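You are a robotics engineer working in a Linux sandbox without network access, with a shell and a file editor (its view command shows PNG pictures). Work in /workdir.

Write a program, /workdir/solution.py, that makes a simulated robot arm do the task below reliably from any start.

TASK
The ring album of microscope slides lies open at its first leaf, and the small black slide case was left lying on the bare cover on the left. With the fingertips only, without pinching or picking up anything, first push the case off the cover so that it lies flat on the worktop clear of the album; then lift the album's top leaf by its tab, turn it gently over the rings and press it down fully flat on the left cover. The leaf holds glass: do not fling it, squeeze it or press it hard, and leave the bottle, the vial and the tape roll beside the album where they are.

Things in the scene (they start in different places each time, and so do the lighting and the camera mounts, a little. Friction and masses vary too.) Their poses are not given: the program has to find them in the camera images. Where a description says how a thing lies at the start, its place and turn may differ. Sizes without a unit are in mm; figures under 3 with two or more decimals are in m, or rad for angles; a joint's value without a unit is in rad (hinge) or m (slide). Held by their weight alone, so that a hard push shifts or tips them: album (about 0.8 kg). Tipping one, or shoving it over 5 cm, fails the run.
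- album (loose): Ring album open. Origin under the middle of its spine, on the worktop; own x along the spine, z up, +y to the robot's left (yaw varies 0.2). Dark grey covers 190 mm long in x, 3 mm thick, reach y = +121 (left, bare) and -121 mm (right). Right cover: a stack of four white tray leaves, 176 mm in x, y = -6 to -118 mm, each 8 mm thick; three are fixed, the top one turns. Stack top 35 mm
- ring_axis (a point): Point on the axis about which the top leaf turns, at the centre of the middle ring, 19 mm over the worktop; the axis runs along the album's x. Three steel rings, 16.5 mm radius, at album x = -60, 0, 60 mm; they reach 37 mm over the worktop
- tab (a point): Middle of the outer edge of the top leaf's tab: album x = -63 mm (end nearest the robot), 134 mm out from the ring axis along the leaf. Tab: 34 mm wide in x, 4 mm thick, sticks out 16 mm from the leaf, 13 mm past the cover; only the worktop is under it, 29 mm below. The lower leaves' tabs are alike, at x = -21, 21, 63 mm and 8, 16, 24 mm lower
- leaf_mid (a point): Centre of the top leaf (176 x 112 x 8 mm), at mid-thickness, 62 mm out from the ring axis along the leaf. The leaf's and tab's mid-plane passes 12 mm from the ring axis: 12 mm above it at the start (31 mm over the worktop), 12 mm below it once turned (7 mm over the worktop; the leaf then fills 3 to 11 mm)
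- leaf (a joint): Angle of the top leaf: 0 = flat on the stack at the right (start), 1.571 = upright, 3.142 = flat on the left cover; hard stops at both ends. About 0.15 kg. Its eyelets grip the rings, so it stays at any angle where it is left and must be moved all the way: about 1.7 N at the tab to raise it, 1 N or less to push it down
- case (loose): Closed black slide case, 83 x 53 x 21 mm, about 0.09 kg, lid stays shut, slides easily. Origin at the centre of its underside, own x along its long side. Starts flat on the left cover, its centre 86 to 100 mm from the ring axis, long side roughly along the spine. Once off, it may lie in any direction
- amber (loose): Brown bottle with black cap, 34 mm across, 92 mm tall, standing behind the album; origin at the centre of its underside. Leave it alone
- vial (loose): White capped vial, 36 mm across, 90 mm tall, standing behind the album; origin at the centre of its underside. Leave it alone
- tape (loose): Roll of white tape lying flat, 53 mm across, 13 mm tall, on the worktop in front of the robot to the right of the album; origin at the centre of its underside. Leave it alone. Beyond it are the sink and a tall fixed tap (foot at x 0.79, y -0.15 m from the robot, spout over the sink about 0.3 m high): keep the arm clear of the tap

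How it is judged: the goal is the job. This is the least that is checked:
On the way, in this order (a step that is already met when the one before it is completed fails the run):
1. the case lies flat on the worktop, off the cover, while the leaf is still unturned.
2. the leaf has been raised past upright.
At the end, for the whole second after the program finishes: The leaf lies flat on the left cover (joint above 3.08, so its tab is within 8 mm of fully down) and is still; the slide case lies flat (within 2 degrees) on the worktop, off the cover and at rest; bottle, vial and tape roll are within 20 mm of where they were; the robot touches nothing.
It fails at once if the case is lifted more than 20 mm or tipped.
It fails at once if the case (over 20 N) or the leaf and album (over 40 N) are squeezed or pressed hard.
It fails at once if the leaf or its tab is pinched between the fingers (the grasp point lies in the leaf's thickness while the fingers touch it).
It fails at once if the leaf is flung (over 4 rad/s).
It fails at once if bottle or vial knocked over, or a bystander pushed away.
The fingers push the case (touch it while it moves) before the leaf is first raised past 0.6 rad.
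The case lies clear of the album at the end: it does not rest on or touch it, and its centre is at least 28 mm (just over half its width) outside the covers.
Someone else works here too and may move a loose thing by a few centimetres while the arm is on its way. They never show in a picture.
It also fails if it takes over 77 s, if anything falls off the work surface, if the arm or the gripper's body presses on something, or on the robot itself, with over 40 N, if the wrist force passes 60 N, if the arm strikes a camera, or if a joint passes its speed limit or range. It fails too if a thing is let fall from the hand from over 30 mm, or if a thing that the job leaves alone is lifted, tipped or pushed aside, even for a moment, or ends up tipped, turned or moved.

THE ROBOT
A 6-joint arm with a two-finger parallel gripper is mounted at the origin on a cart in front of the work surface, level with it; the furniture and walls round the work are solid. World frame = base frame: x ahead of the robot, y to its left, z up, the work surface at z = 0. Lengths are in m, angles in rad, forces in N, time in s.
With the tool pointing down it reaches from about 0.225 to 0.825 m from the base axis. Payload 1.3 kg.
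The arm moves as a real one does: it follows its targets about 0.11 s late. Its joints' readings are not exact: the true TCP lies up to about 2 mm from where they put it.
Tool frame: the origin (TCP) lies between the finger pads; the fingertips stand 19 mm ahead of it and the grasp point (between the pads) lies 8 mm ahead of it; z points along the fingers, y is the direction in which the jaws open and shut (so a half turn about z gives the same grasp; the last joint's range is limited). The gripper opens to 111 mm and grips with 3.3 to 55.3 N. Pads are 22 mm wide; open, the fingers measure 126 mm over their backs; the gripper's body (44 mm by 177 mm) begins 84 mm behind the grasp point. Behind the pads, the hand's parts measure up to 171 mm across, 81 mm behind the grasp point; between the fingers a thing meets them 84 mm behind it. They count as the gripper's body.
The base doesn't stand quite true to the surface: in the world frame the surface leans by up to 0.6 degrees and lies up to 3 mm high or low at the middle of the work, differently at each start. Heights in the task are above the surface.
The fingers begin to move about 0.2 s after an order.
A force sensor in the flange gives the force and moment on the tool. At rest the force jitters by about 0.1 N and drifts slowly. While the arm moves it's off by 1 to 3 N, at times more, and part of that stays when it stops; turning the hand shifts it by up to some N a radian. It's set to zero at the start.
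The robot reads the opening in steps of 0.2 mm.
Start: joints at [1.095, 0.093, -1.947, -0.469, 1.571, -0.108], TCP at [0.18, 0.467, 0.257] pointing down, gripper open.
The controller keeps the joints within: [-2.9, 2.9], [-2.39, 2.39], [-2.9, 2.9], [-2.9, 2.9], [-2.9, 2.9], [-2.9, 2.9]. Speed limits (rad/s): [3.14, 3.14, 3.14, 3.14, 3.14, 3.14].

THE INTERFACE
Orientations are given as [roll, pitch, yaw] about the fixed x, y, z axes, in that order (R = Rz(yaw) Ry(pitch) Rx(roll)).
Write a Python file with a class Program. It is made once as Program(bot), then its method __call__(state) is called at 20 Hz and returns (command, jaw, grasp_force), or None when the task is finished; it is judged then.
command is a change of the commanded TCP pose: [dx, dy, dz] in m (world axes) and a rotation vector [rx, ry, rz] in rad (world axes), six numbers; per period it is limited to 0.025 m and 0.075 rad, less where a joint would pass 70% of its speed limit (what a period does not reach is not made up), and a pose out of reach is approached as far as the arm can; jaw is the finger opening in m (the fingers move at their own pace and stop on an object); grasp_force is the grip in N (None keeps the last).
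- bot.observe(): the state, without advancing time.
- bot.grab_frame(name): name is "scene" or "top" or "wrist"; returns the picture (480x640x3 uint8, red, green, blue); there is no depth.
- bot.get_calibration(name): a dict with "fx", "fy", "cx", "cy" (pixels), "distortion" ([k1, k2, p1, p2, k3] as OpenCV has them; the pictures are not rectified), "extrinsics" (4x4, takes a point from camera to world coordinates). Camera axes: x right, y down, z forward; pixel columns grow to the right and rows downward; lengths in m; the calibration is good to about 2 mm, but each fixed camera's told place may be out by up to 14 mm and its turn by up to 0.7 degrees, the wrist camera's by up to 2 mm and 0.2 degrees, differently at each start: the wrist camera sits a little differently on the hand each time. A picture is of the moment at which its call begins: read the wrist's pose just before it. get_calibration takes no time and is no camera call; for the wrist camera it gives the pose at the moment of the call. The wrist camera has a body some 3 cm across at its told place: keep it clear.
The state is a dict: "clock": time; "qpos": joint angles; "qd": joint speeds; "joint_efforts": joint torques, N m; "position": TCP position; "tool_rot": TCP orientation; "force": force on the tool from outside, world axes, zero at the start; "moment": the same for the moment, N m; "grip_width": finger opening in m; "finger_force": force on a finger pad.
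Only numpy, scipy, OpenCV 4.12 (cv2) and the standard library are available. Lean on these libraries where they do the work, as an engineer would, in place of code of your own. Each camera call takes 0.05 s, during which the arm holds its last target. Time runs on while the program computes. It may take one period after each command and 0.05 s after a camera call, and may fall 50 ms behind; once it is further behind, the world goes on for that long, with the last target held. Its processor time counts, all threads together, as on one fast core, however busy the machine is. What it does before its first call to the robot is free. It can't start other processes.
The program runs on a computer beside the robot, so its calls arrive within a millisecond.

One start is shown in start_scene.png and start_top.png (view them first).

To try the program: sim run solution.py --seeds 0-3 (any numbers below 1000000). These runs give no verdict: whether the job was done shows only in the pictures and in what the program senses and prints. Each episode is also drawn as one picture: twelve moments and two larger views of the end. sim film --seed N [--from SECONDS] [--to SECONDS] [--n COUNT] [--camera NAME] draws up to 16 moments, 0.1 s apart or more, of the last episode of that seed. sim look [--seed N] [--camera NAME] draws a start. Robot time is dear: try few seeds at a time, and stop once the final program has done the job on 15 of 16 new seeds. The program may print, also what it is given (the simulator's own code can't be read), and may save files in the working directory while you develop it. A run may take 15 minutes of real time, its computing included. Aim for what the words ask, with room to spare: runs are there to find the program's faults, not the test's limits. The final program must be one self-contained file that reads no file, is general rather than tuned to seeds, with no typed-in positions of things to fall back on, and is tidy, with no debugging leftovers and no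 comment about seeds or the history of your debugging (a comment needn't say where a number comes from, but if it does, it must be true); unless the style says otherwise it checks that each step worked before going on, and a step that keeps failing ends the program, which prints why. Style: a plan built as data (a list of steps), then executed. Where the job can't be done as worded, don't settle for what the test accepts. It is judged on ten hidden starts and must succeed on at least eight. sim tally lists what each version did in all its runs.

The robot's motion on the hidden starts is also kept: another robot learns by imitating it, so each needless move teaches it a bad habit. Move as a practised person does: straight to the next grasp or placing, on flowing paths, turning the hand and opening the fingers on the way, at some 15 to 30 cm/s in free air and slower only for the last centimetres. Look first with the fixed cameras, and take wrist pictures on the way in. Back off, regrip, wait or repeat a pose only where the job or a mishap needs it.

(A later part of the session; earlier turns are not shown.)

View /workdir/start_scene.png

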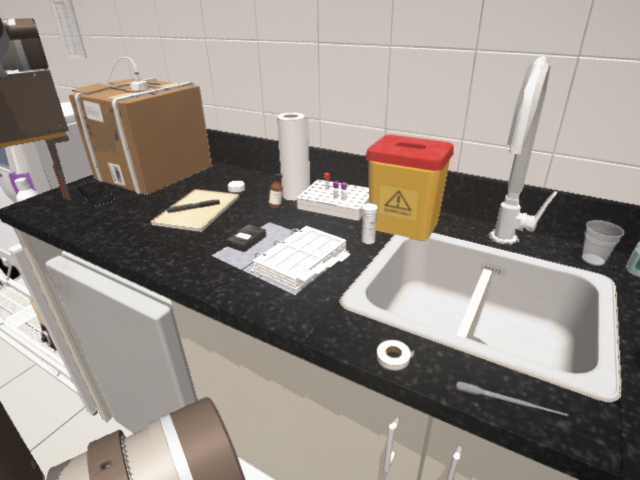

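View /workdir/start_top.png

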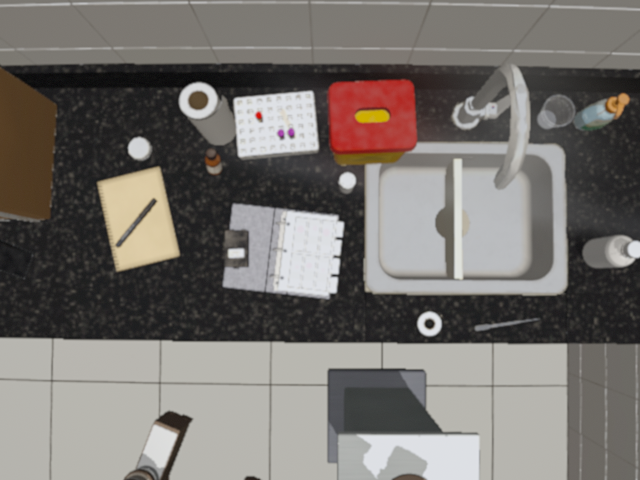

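```bash
cd /workdir; cat > dev/p1.py <<'E'
"""Push the slide case off the album's cover, then turn the top leaf onto that cover.

The job is the list PLAN at the end of this file; Program executes it step by step.
A thing's pose is [x, y, z, roll, pitch, yaw]. The hand's pose is [x, y, z, yaw, tilt]:
the point between the fingertips, the heading of the camera side of the hand, and how far
the fingers are swung from straight down towards that heading.
"""
from collections import namedtuple

import cv2
import numpy as np
from scipy.optimize import least_squares
from scipy.spatial.transform import Rotation

cv2.setNumThreads(1)

# ---------------------------------------------------------------- geometry

COVER_HALF = np.array([0.095, 0.121])
COVER_TOP = 0.003
AXIS_HEIGHT = 0.019
TAB_X = -0.063
TAB_HALF_WIDTH = 0.017
TAB_REACH = 0.134           # from the ring axis along the leaf
TAB_UNDERSIDE = 0.010       # from the ring axis across the leaf
CASE_HALF = np.array([0.0415, 0.0265])
CASE_HEIGHT = 0.021
LABEL_HALF = np.array([0.0095, 0.019])      # white label on the lid
LABEL_X = -0.008

# Boxes as (low corner, high corner) in the album's frame, before the leaf is turned.
COVERS = ((-0.095, -0.121, 0.0), (0.095, 0.121, 0.003))
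STACK = ((-0.088, -0.118, 0.003), (0.088, -0.006, 0.035))
TABS = [((TAB_X + 0.042 * i - TAB_HALF_WIDTH, -TAB_REACH, 0.029 - 0.008 * i),
         (TAB_X + 0.042 * i + TAB_HALF_WIDTH, -0.118, 0.033 - 0.008 * i)) for i in range(4)]

START_TCP = np.array([0.18, 0.467, 0.257])  # the controller's first target
START_YAW = 1.203
TIP_AHEAD = 0.019           # of the TCP
FINGER_HALF_WIDTH = 0.011
FINGER_THICKNESS = 0.008
REACH = (0.225, 0.825)


class StepFailed(Exception):
    """A step, or the check after it, did not work out."""


def turn(pose):
    return Rotation.from_euler("xyz", pose[3:]).as_matrix()


def to_world(pose, points):
    return np.asarray(points) @ turn(pose).T + pose[:3]


def to_local(pose, points):
    return (np.asarray(points) - pose[:3]) @ turn(pose)


def heading(angle):
    return np.stack([np.cos(angle), np.sin(angle)], axis=-1)


def placed(centre, yaw, points):
    """Plane points (n, 2) of a body put at centres (..., 2) with yaws (...): (..., n, 2)."""
    ex, ey = heading(yaw)[..., None, :], heading(yaw + np.pi / 2)[..., None, :]
    return centre[..., None, :] + points[:, :1] * ex + points[:, 1:] * ey


def rectangle(half, per_side=1):
    """Points round a centred rectangle, anticlockwise from a corner."""
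    corners = half * np.array([[1, 1], [-1, 1], [-1, -1], [1, -1], [1, 1]])
    return np.vstack([np.linspace(a, b, per_side, endpoint=False)
                      for a, b in zip(corners, corners[1:])])


def outside_by(points, centre, half):
    """Distance of plane points from an axis-aligned rectangle; zero inside it."""
    return np.linalg.norm(np.maximum(np.abs(points - centre) - half, 0), axis=-1)


def leaf_point(angle, x, along, across):
    """Album coordinates of a point fixed to the leaf when that stands at the given angle."""
    c, s = np.cos(angle), np.sin(angle)
    return np.stack(np.broadcast_arrays(
        x, across * s - along * c, AXIS_HEIGHT + along * s + across * c), axis=-1)


# ---------------------------------------------------------------- pictures

class Grid:
    """A level raster: rows run along x and columns along y."""

    def __init__(self, centre, half, cell):
        self.cell = cell
        self.corner = np.asarray(centre[:2]) - half
        self.shape = tuple(np.round(2 * np.broadcast_to(half, 2) / cell).astype(int) + 1)

    def point(self, index):
        return self.corner + self.cell * np.asarray(index)

    def index(self, points):
        index = np.round((points - self.corner) / self.cell).astype(int)
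        return tuple(np.moveaxis(np.clip(index, 0, np.array(self.shape) - 1), -1, 0))

    def points(self):
        return self.point(np.moveaxis(np.indices(self.shape), 0, -1))


class Picture:
    """An undistorted picture with its camera's pose and a mask of where the scene shows."""

    def __init__(self, image, calibration):
        c = calibration
        self.matrix = np.array([[c["fx"], 0, c["cx"]], [0, c["fy"], c["cy"]], [0, 0, 1]])
        self.colour = cv2.undistort(image, self.matrix, np.asarray(c["distortion"]))
        self.grey = cv2.cvtColor(self.colour, cv2.COLOR_RGB2GRAY).astype(np.float32)
        self.eye = np.asarray(c["extrinsics"])[:3, 3]
        self.projection = self.matrix @ np.linalg.inv(c["extrinsics"])[:3]
        self.clear = np.zeros(self.grey.shape, np.float32)
        self.clear[3:-3, 3:-3] = 1

    def project(self, points):
        p = points @ self.projection[:, :3].T + self.projection[:, 3]
        return p[..., :2] / np.maximum(p[..., 2:], 1e-3)

    def hide_hand(self, state):
        """Mask the fingers and the gripper's body."""
        tool = np.r_[state["position"], state["tool_rot"]]
        gap = state["grip_width"] / 2
        parts = [[(x, y, z) for x in (-0.024, 0.024) for y in (-0.1, 0.1) for z in (-0.072, -0.1)]]
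        for side in (-1, 1):
            parts.append([(x, side * (gap + y), z) for x in (-0.013, 0.013)
                          for z, back in ((0.021, 0.010), (-0.075, 0.018)) for y in (-0.002, back)])
        for part in parts:
            pixels = self.project(to_world(tool, part)).astype(np.int32)
            cv2.fillConvexPoly(self.clear, cv2.convexHull(pixels), 0)

    def from_above(self, layer, grid, height):
        """One of the picture's layers resampled on a grid at the given height."""
        cell, (x, y) = grid.cell, grid.corner
        plane = np.array([[0, cell, x], [cell, 0, y], [0, 0, height], [0, 0, 1]])
        return cv2.warpPerspective(layer, self.projection @ plane, grid.shape[::-1],
                                   flags=cv2.INTER_LINEAR | cv2.WARP_INVERSE_MAP)

    def edge_profiles(self, edges, radius):
        """Pixels and image normals of world edges, and the fall in brightness across them."""
        pixels = self.project(edges.points)
        along = self.project(edges.points + 1e-3 * edges.along) - pixels
        normals = along[:, ::-1] * [1, -1] / (np.linalg.norm(along, axis=1, keepdims=True) + 1e-9)
        outward = self.project(edges.points + 1e-3 * edges.outward) - pixels
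        normals *= np.sign(np.sum(normals * outward, axis=1, keepdims=True))
        steps = np.arange(-radius - 2, radius + 3)[:, None]
        at = (pixels[:, None] + steps * normals[:, None]).astype(np.float32)
        grey = cv2.remap(self.grey, at, None, cv2.INTER_LINEAR)
        seen = cv2.remap(self.clear, at, None, cv2.INTER_NEAREST).all(axis=1)
        return pixels, normals, grey[:, :-2] - grey[:, 2:], seen


# Sample points on edges, with the edge's direction and the direction of its darker side.
Edges = namedtuple("Edges", "points along outward")
EDGE_CONTRAST = 22          # grey levels


def edges_to_world(pose, edges):
    rotation = turn(pose).T
    return Edges(edges.points @ rotation + pose[:3], edges.along @ rotation, edges.outward @ rotation)


def outline(box, eye, spacing):
    """Edges of a box's silhouette: the foot of each side that faces the eye, else its top."""
    low, high = np.array(box)
    rows = []
    for axis in (0, 1):
        other = 1 - axis
        count = max(2, int((high[other] - low[other]) / spacing))
        for sign, face in ((-1, low[axis]), (1, high[axis])):
            points = np.empty((count, 3))
            points[:, axis] = face
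            points[:, other] = np.linspace(low[other] + 0.003, high[other] - 0.003, count)
            points[:, 2] = low[2] if sign * (eye[axis] - face) > 0 else high[2]
            rows.append(np.broadcast_arrays(points, np.eye(3)[other], sign * np.eye(3)[axis]))
    return np.concatenate(rows, axis=1)


def album_edges(picture, album):
    """The visible outlines of the covers, the stack and the tabs."""
    eye = to_local(album, picture.eye)
    rows = np.concatenate([outline(COVERS, eye, 0.005), outline(STACK, eye, 0.005)]
                          + [outline(tab, eye, 0.003) for tab in TABS], axis=1)
    start = rows[0] + 0.001 * rows[2]
    ray = eye - start + 1e-9
    visible = np.ones(len(start), bool)
    for low, high in [STACK] + TABS:
        a, b = (low - start) / ray, (high - start) / ray
        enter, leave = np.minimum(a, b).max(axis=1), np.maximum(a, b).min(axis=1)
        visible &= (leave < enter) | (leave < 0)
    return Edges(*rows[:, visible])


def fit_edges(picture, edges, guess, spread, radii):
    """The pose that lays the edges on the picture's, and the share of them that it matches."""
    pose = guess
    for radius in radii:
        pixels, normals, fall, seen = picture.edge_profiles(edges_to_world(pose, edges), radius)
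        peak = fall[:, 1:-1].argmax(axis=1) + 1
        before, at, after = (fall[np.arange(len(peak)), peak + k] for k in (-1, 0, 1))
        good = seen & (at > EDGE_CONTRAST) & (at >= before) & (at >= after)
        if good.sum() < 20:
            return guess, 0.0
        offset = peak - radius - 1 + (before - after) / np.minimum(2 * (before + after - 2 * at), -1e-3)
        found = (pixels + offset[:, None] * normals)[good]
        points, normals = edges.points[good], normals[good]

        def misfit(change):
            moved = picture.project(to_world(guess + change * spread, points))
            return np.sum((moved - found) * normals, axis=1)

        change = least_squares(lambda c: np.r_[misfit(c), c], (pose - guess) / spread,
                               loss="soft_l1" if radius > 3 else "cauchy", f_scale=0.7, max_nfev=6).x
        pose = guess + change * spread
    return pose, np.sum(np.abs(misfit(change)) < 1) / seen.sum()


def best_match(image, templates, method):
    """Score, template number and centre index of the best match of any of the templates."""
    peaks = [cv2.minMaxLoc(cv2.matchTemplate(image, t, method)) for t in templates]
    best = int(np.argmax([peak[1] for peak in peaks]))
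    return peaks[best][1], best, np.array(peaks[best][3][::-1]) + len(templates[best]) // 2


def search_album(picture, guess, half_range, turns):
    """Rough pose of the album: correlate its outline with the picture's gradients."""
    cell, extent, height = 0.004, 0.18, guess[2] + 0.018
    grid = Grid(guess, np.add(half_range, extent), cell)
    grey = picture.from_above(cv2.blur(picture.grey, (3, 3)), grid, height)
    clear = cv2.erode(picture.from_above(picture.clear, grid, height), None)
    slope = np.dstack(np.gradient(grey))
    slope *= (clear / np.hypot(np.linalg.norm(slope, axis=2), 15))[..., None]
    edges, patch, templates = album_edges(picture, guess), Grid(guess, extent, cell), []
    for angle in turns:
        points, _, outward = edges_to_world(guess + [0, 0, 0, 0, 0, angle], edges)
        ray = points - picture.eye
        on_plane = picture.eye + ray * (height - picture.eye[2]) / ray[:, 2:]
        template = np.zeros(patch.shape + (2,), np.float32)
        template[patch.index(on_plane[:, :2])] = -outward[:, :2]
        templates.append(cv2.blur(template, (3, 3)))
    _, best, index = best_match(slope, templates, cv2.TM_CCORR)
    return np.r_[grid.point(index), guess[2:5], guess[5] + turns[best]]


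def fit_album(picture, guess, height_spread):
    """The album's pose near a guess, or None."""
    spread = np.array([0.02, 0.02, height_spread, height_spread / 3, height_spread / 3, 0.1])
    pose, share = fit_edges(picture, album_edges(picture, guess), guess, spread, (7, 3, 2))
    DEBUG.append(('album', share))
    return pose if share > 0.4 else None


def find_case(picture, guess, half_range, turns):
    """The case's pose, from the white label on its black lid, or None."""
    cell = 0.002
    grid, patch = Grid(guess, half_range + 0.036, cell), Grid((0, 0), 0.036, cell)
    grey = picture.from_above(picture.grey, grid, guess[2] + CASE_HEIGHT)
    cells, templates = patch.points().reshape(-1, 2), []
    for angle in turns:
        local = placed(np.zeros(2), -guess[5] - angle, cells).reshape(patch.shape + (2,))
        label = np.clip(1 - outside_by(local, 0, LABEL_HALF - cell / 2) / cell, 0, 1)
        lid = outside_by(local, 0, LABEL_HALF + [0.012, 0.006]) == 0
        templates.append((lid * (label - label[lid].mean())).astype(np.float32))
    _, best, index = best_match(grey, templates, cv2.TM_CCORR)
    yaw = guess[5] + turns[best]
    rough = np.r_[grid.point(index) - LABEL_X * heading(yaw), guess[2:5], yaw]
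    box = [np.r_[[LABEL_X, 0] + sign * LABEL_HALF, CASE_HEIGHT] for sign in (-1, 1)]
    spread = np.array([0.02, 0.02, 1e-4, 1e-4, 1e-4, 0.3])
    pose, share = fit_edges(picture, Edges(*outline(box, picture.eye, 0.0015)), rough, spread, (4, 2))
    DEBUG.append(('case', share))
    return pose if share > 0.7 else None


def measure_leaf(picture, album):
    """The leaf's angle from the outline of its two ends; 0 if it is nowhere off the stack."""
    angles = np.arange(np.pi, 0.2, -0.02)[:, None, None]
    eye = to_local(album, picture.eye)
    ends, along = np.array([[-0.088], [0.088]]), np.linspace(0.04, 0.114, 16)
    origin = leaf_point(angles, 0, 0, 0)
    face_up = np.sum((eye - origin) * (leaf_point(angles, 0, 0, 1) - origin), axis=-1) > 0.012
    end_shows = np.sign(ends) * (eye[0] - ends) > 0
    points = leaf_point(angles, ends, along, np.where(face_up != end_shows, 0.016, 0.008))
    rows = np.broadcast_arrays(points, leaf_point(angles, 0, 1, 0) - origin,
                               np.sign(ends)[..., None] * [1, 0, 0])
    edges = edges_to_world(album, Edges(*(row.reshape(-1, 3) for row in rows)))
    _, _, fall, seen = picture.edge_profiles(edges, 1)
    fall, seen = fall.max(axis=1).reshape(len(angles), -1), seen.reshape(len(angles), -1)
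    share = np.sum(seen * (fall > EDGE_CONTRAST), axis=1) / np.maximum(seen.sum(axis=1), 16)
    strength = np.sum(seen * fall, axis=1) * (share > 0.7)
    DEBUG.append(('leaf', share.max()))
    return float(angles.flat[strength.argmax()]) if strength.max() > 0 else 0.0


class FreeSpace:
    """How far each spot near the album is from anything that is not bare, dark worktop."""

    def __init__(self, picture, album):
        self.grid = Grid(album, 0.4, 0.003)
        self.shift = np.zeros(2)    # where things are, less where this picture puts them
        colour = cv2.medianBlur(picture.from_above(picture.colour, self.grid, 0.005), 5)
        grey = cv2.cvtColor(colour, cv2.COLOR_RGB2GRAY)
        contrast = cv2.morphologyEx(grey, cv2.MORPH_TOPHAT, np.ones((81, 81), np.uint8))
        rim = cv2.morphologyEx(grey, cv2.MORPH_GRADIENT, np.ones((3, 3), np.uint8)) > 35
        taken = (grey > 150) | (rim & (contrast > 55)) | (np.ptp(colour, axis=2) > 35)
        local = (self.grid.points() - album[:2]) @ turn(album)[:2, :2]
        taken &= outside_by(local, 0, COVER_HALF) > 0.008
        self.distance = self.grid.cell * cv2.distanceTransform(
            (~taken).astype(np.uint8), cv2.DIST_L2, cv2.DIST_MASK_PRECISE)

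    def room(self, points):
        return self.distance[self.grid.index(points - self.shift)]


# ---------------------------------------------------------------- choosing the push

# A side of the case to push on: the push's heading in the case's frame, the side's distance
# from the centre, and an opening that sets the two fingertips well apart on it.
Side = namedtuple("Side", "heading depth jaw")
SIDES = (Side(np.pi / 2, CASE_HALF[1], 0.042), Side(np.pi, CASE_HALF[0], 0.024))
Push = namedtuple("Push", "side bend tips yaws case_end room")
BENDS = np.linspace(-12, 12, 17)    # curvatures of the case's path, 1/m
RUN_UP = 0.012              # gap between the fingers and the case as they come down
PARKING_GAP = 0.013         # between the parked case and the album, turned tab included
AMPLE_ROOM = 0.015
MAX_HAND_YAW = 3.2          # keeps the last joint within its range


def parking_gap(album, centre, yaw):
    """Gap between the album with its leaf turned and the case at the given centres and yaws."""
    centre = (centre - album[:2]) @ turn(album)[:2, :2]
    rim = placed(centre, yaw - album[5], rectangle(CASE_HALF, 6))
    gap = np.minimum(outside_by(rim, 0, COVER_HALF),
                     outside_by(rim, [TAB_X, 0], [TAB_HALF_WIDTH, TAB_REACH])).min(axis=-1)
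    return np.minimum(gap, (np.abs(centre) - COVER_HALF).max(axis=-1) - CASE_HALF[1])


def choose_push(album, case, space, preferred=None):
    """The shortest, straightest two-finger push that parks the case with room all the way."""
    travel = np.arange(0, 0.22, 0.004)
    swing = BENDS[:, None] * travel
    options = []
    for side in SIDES:
        yaws = case[5] + side.heading + swing
        steps = travel[1] * heading(yaws)
        centres = case[:2] + np.cumsum(steps, axis=1) - steps
        tips = centres - (side.depth + FINGER_HALF_WIDTH) * heading(yaws)
        hand = np.array([FINGER_HALF_WIDTH + RUN_UP, side.jaw / 2 + FINGER_THICKNESS])
        fingers = placed(tips, yaws, rectangle(hand, 2))
        rim = placed(centres, case[5] + swing, rectangle(CASE_HALF, 6))
        beside_rings = outside_by((fingers - album[:2]) @ turn(album)[:2, :2],
                                  [0, -0.06], [0.088, 0.06]).min(axis=-1)
        room = np.minimum(space.room(np.concatenate([rim, fingers], axis=-2)).min(axis=-1), beside_rings)
        room = np.minimum.accumulate(np.where(yaws < MAX_HAND_YAW, room, 0), axis=1)
        parked = parking_gap(album, centres, case[5] + swing) >= PARKING_GAP
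        for k in np.flatnonzero(parked.any(axis=1)):
            end = max(parked[k].argmax(), 1)
            cost = travel[end] + 0.04 * abs(swing[k, end]) + 15 * max(AMPLE_ROOM - room[k, end], 0)
            if preferred is not None:
                cost += 0.04 * (side != preferred.side) + 0.001 * abs(BENDS[k] - preferred.bend)
            case_end = np.r_[centres[k, end], case[2] - COVER_TOP, case[3:5], case[5] + swing[k, end]]
            options.append((cost, Push(side, BENDS[k], tips[k, :end + 1], yaws[k, :end + 1],
                                       case_end, room[k, end])))
    return min(options, key=lambda option: option[0])[1]

DEBUG=[]
E
cat > dev/t_top.py <<'E'
import sys,time,glob,pickle; sys.path.insert(0,'dev')
from p1 import *
np.set_printoptions(precision=3,suppress=True,linewidth=200)
cal=pickle.load(open(sorted(glob.glob('data/start_*'))[1],'rb'))['top'][0]
out=[]
for s in range(int(sys.argv[1]),int(sys.argv[2])):
    DEBUG.clear()
    im=cv2.imread('data/top/%d.png'%s)[...,::-1].copy()
    t=[time.process_time()]
    p=Picture(im,cal)
    g=search_album(p,np.array([.525,0,0,0,0,0]),(.3,.6),np.arange(-.42,.43,.07)); t.append(time.process_time())
    a=fit_album(p,g,1e-4); t.append(time.process_time())
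    if a is None: print(s,'FAIL',g,DEBUG); continue
    c=find_case(p,np.r_[to_world(a,[0,.093,.003]),a[3:]],.06,np.arange(-.45,.46,.15)); t.append(time.process_time())
    if c is None: print(s,'FAILc',g,DEBUG); continue
    sp=FreeSpace(p,a); t.append(time.process_time())
    u=choose_push(a,c,sp); t.append(time.process_time())
    print(s,a[[0,1,5]],to_local(a,c[:3])[:2],'%.2f'%(c[5]-a[5]),[round(float(d[1]),2) for d in DEBUG],'side %.1f bend %.1f len %d room %.0f'%(u.side.heading,u.bend,len(u.tips)*4,u.room*1e3),(np.diff(t)*1e3).round())
    v=p.from_above(p.colour,sp.grid,.005); v[sp.distance==0]=v[sp.distance==0]//2+np.uint8([100,0,0])
    v=cv2.resize(v,None,fx=2,fy=2)
    def poly(pts,col,cl=True): cv2.polylines(v,[(((pts-sp.grid.corner)/sp.grid.cell*2+.5)[:,::-1]).round().astype(np.int32)],cl,col)
    poly(placed(a[:2],a[5],rectangle(COVER_HALF)),(0,255,0))
    for q in (c,u.case_end): poly(placed(q[:2],q[5],rectangle(CASE_HALF)),(0,255,255))
    poly(u.tips,(255,255,0),False)
    v=v[::-1,::-1][110:410,60:380,::-1].copy(); cv2.putText(v,str(s),(5,15),0,.5,(255,255,255)); out.append(v)
while len(out)%6: out.append(out[0]*0)
cv2.imwrite('pics/m.png',np.vstack([np.hstack(out[k:k+6]) for k in range(0,len(out),6)]))
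E
OMP_NUM_THREADS=1 python3 dev/t_top.py 0 36
cat > dev/t_w.py <<'E'
import sys,time,glob,pickle; sys.path.insert(0,'dev')
from p1 import *
np.set_printoptions(precision=4,suppress=True,linewidth=200)
log,pics=pickle.load(open(sorted(glob.glob('data/ex_*'))[-1],'rb'))
p=Picture(pics[0][3],pics[0][2])
a0=fit_album(p,search_album(p,np.array([.525,0,0,0,0,0]),(.3,.6),np.arange(-.42,.43,.07)),1e-4);print(a0)
c0=find_case(p,np.r_[to_world(a0,[0,.093,.003]),a0[3:]],.06,np.arange(-.45,.46,.15)); print(c0)
out=[]
for n,st,cal,im in pics:
    if n!='wrist': continue
    DEBUG.clear(); t=[time.process_time()]
    p=Picture(im,cal); p.hide_hand(st); t.append(time.process_time())
    g=search_album(p,a0,.06,np.arange(-.14,.15,.07)); t.append(time.process_time())
    a=fit_album(p,g,.005); t.append(time.process_time())
    c=find_case(p,np.r_[c0[:2],a[2]+.003,a[3:5],c0[5]],.06,np.arange(-.45,.46,.15)); t.append(time.process_time())
    print(a,c,measure_leaf(p,a),[round(float(d[1]),2) for d in DEBUG],(np.diff(t)*1e3).round())
    v=p.colour.copy(); v[p.clear==0]//=2
    for q in p.project(edges_to_world(a,album_edges(p,a)).points): cv2.circle(v,tuple(q.round().astype(int)),0,(255,0,0))
    out.append(v[...,::-1])
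    if len(out)==2:
        gr=Grid(c,.06,.0002); r=p.from_above(p.colour,gr,c[2]+.021); r=(255*(r/255.)**.6).astype(np.uint8)
        for h,o in((CASE_HALF,0),(LABEL_HALF,LABEL_X)): cv2.polylines(r,[((placed(c[:2],c[5],rectangle(h)+[o,0])-gr.corner)/gr.cell)[:,::-1].round().astype(np.int32)],True,(255,0,0))
        cv2.imwrite('pics/m3.png',r[...,::-1])
cv2.imwrite('pics/m2.png',np.vstack([np.hstack(out[:3]),np.hstack(out[3:6])]))
E
OMP_NUM_THREADS=1 python3 dev/t_w.py
```

View /workdir/pics/m.png

View /workdir/pics/m2.png

View /workdir/pics/m3.png

```text
0 [ 0.463  0.362 -0.22 ] [0.019 0.099] 0.14 [0.76, 1.0] side 1.6 bend -1.5 len 68 room 0 [128.  21.  12.  16.  15.]
1 [0.56  0.309 0.085] [-0.009  0.093] 0.01 [0.77, 1.0] side 1.6 bend 0.0 len 88 room 27 [134.  19.  13.  16.  15.]
2 [ 0.506  0.341 -0.161] [0.007 0.094] -0.13 [0.67, 1.0] side 3.1 bend -4.5 len 164 room 21 [123.  24.  13.  13.  13.]
3 [ 0.471  0.312 -0.03 ] [-0.02   0.091] -0.09 [0.71, 1.0] side 1.6 bend 0.0 len 88 room 23 [127.  23.  14.  13.  14.]
4 [ 0.485  0.276 -0.165] [0.008 0.092] -0.07 [0.68, 1.0] side 1.6 bend 0.0 len 76 room 29 [104.  15.  10.  12.  12.]
5 [ 0.49   0.353 -0.115] [-0.022  0.089] -0.13 [0.62, 1.0] side 3.1 bend -7.5 len 148 room 15 [101.  16.   8.  13.  12.]
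6 [ 0.493  0.277 -0.126] [0.028 0.092] -0.00 [0.54, 1.0] side 1.6 bend 0.0 len 76 room 31 [85. 13.  7.  9.  9.]
7 [ 0.511  0.307 -0.13 ] [-0.01  0.1 ] 0.18 [0.6, 1.0] side 1.6 bend 0.0 len 88 room 0 [78. 12.  8. 10. 10.]
8 [0.501 0.286 0.047] [0.022 0.09 ] 0.01 [0.66, 1.0] side 1.6 bend 0.0 len 76 room 30 [86. 11.  7. 11. 12.]
9 [0.485 0.272 0.006] [0.013 0.096] 0.22 [0.53, 1.0] side 1.6 bend -1.5 len 84 room 31 [79. 12.  7. 10. 10.]
10 [ 0.479  0.314 -0.145] [0.002 0.086] 0.18 [0.63, 1.0] side 1.6 bend -1.5 len 96 room 21 [82. 15. 14. 13. 10.]
11 [ 0.441  0.311 -0.218] [-0.017  0.1  ] -0.11 [0.79, 1.0] side 1.6 bend 0.0 len 76 room 31 [85. 12.  9. 10. 10.]
12 [ 0.521  0.385 -0.193] [-0.007  0.086] -0.10 [0.54, 1.0] side 3.1 bend -4.5 len 160 room 15 [104.  20.   9.  16.  15.]
13 [ 0.535  0.33  -0.123] [-0.022  0.099] -0.15 [0.72, 1.0] side 3.1 bend -3.0 len 136 room 15 [117.  12.   7.   9.   9.]
14 [0.525 0.303 0.068] [0.01  0.094] 0.13 [0.74, 1.0] side 1.6 bend -3.0 len 76 room 30 [96. 19. 13. 12. 13.]
15 [ 0.481  0.366 -0.199] [0.006 0.089] -0.00 [0.74, 1.0] side 3.1 bend -7.5 len 172 room 31 [105.  19.  10.  12.  12.]
16 [ 0.474  0.321 -0.11 ] [0.008 0.084] 0.19 [0.58, 1.0] side 1.6 bend 3.0 len 120 room 19 [101.  19.  10.  11.  11.]
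17 [ 0.485  0.334 -0.089] [-0.015  0.092] 0.11 [0.75, 1.0] side 1.6 bend 1.5 len 100 room 17 [98. 19. 12. 11. 12.]
18 [ 0.51   0.279 -0.186] [0.027 0.091] 0.08 [0.58, 1.0] side 1.6 bend 0.0 len 80 room 28 [97. 15. 11. 12. 13.]
19 [ 0.519  0.303 -0.182] [-0.009  0.092] 0.06 [0.52, 1.0] side 1.6 bend 0.0 len 88 room 21 [83. 13.  7.  9.  9.]
20 [ 0.525  0.326 -0.039] [-0.003  0.086] 0.25 [0.82, 1.0] side 1.6 bend -4.5 len 88 room 15 [80. 12.  8.  9.  9.]
21 [ 0.484  0.348 -0.214] [0.009 0.097] -0.10 [0.66, 1.0] side 3.1 bend -4.5 len 160 room 21 [78. 13.  7. 10.  9.]
22 [ 0.448  0.333 -0.035] [-0.     0.096] 0.18 [0.62, 1.0] side 1.6 bend -3.0 len 80 room 16 [81. 12.  6. 10.  9.]
23 [ 0.469  0.362 -0.208] [0.01  0.096] -0.06 [0.83, 1.0] side 3.1 bend -7.5 len 160 room 15 [78. 12.  8.  9. 10.]
24 [ 0.546  0.306 -0.068] [0.005 0.094] -0.11 [0.65, 1.0] side 1.6 bend 0.0 len 76 room 15 [78. 13.  8. 10.  9.]
25 [ 0.482  0.257 -0.121] [-0.026  0.087] 0.16 [0.65, 1.0] side 1.6 bend 0.0 len 100 room 22 [87. 20. 10. 11.  9.]
26 [ 0.498  0.361 -0.001] [0.018 0.091] -0.07 [0.63, 1.0] side 3.1 bend -9.0 len 160 room 50 [81. 13.  7. 10. 10.]
27 [ 0.483  0.369 -0.139] [0.025 0.094] -0.06 [0.73, 1.0] side 3.1 bend -10.5 len 152 room 51 [95. 14.  7. 10. 10.]
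28 [ 0.564  0.301 -0.182] [-0.023  0.091] 0.23 [0.67, 1.0] side 1.6 bend -3.0 len 88 room 25 [79. 11.  8. 10. 10.]
29 [ 0.469  0.32  -0.138] [-0.018  0.085] 0.01 [0.72, 1.0] side 1.6 bend -3.0 len 92 room 13 [100.  11.   7.   9.  10.]
30 [ 0.454  0.329 -0.055] [0.017 0.096] -0.10 [0.73, 1.0] side 1.6 bend 0.0 len 76 room 15 [107.  19.  10.  12.  13.]
31 [ 0.545  0.309 -0.075] [0.011 0.085] -0.08 [0.69, 1.0] side 1.6 bend 0.0 len 84 room 22 [103.  19.  11.  11.  12.]
32 [ 0.506  0.29  -0.116] [0.012 0.098] 0.12 [0.64, 1.0] side 1.6 bend 0.0 len 80 room 34 [100.  16.  10.  12.  11.]
33 [ 0.474  0.308 -0.136] [0.007 0.089] 0.06 [0.7, 1.0] side 1.6 bend -1.5 len 84 room 9 [99. 19. 10. 11. 12.]
34 [0.452 0.309 0.005] [0.    0.096] 0.21 [0.76, 1.0] side 1.6 bend 0.0 len 92 room 31 [96. 16. 10. 12. 12.]
35 [0.522 0.348 0.062] [-0.02   0.085] 0.21 [0.73, 1.0] side 1.6 bend 1.5 len 112 room 17 [89. 12.  7.  9.  9.]
[ 0.5407  0.3819  0.      0.     -0.     -0.154 ]
[ 0.5469  0.4718  0.003   0.     -0.     -0.2548]
[ 0.5363  0.3698 -0.0002 -0.0071  0.0005 -0.1522] [ 0.5416  0.4582  0.0027 -0.0071  0.0005 -0.2536] 1.6415926535897918 [0.7, 0.84, 0.81] [ 5. 10. 11.  8.]
[ 0.536   0.3706  0.0004 -0.0038 -0.0005 -0.1507] [ 0.5416  0.459   0.0034 -0.0038 -0.0005 -0.2581] 0.0 [0.69, 0.84, 0.5] [ 4. 10. 12.  8.]
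[ 0.536   0.3711  0.0008 -0.0002  0.0006 -0.151 ] [ 0.5417  0.4599  0.0038 -0.0002  0.0006 -0.2509] 3.001592653589793 [0.77, 0.84, 0.73] [ 4. 10. 12.  8.]
[ 0.5384  0.3846  0.0008 -0.0065  0.0001 -0.1508] [ 0.5406  0.4548  0.0038 -0.0065  0.0001 -0.2513] 0.0 [0.72, 0.73, 0.58] [ 3. 10. 10.  8.]
[ 0.5366  0.3714  0.0005 -0.0048 -0.0006 -0.1505] None 0.0 [0.86, 0.0, 0.56] [ 4. 10. 11.  2.]
[ 0.5371  0.3734  0.     -0.0084  0.0001 -0.1497] [ 0.5429  0.4634  0.003  -0.0085  0.0001 -0.2546] 3.061592653589793 [0.84, 1.0, 0.75] [ 3. 10. 12.  8.]
```

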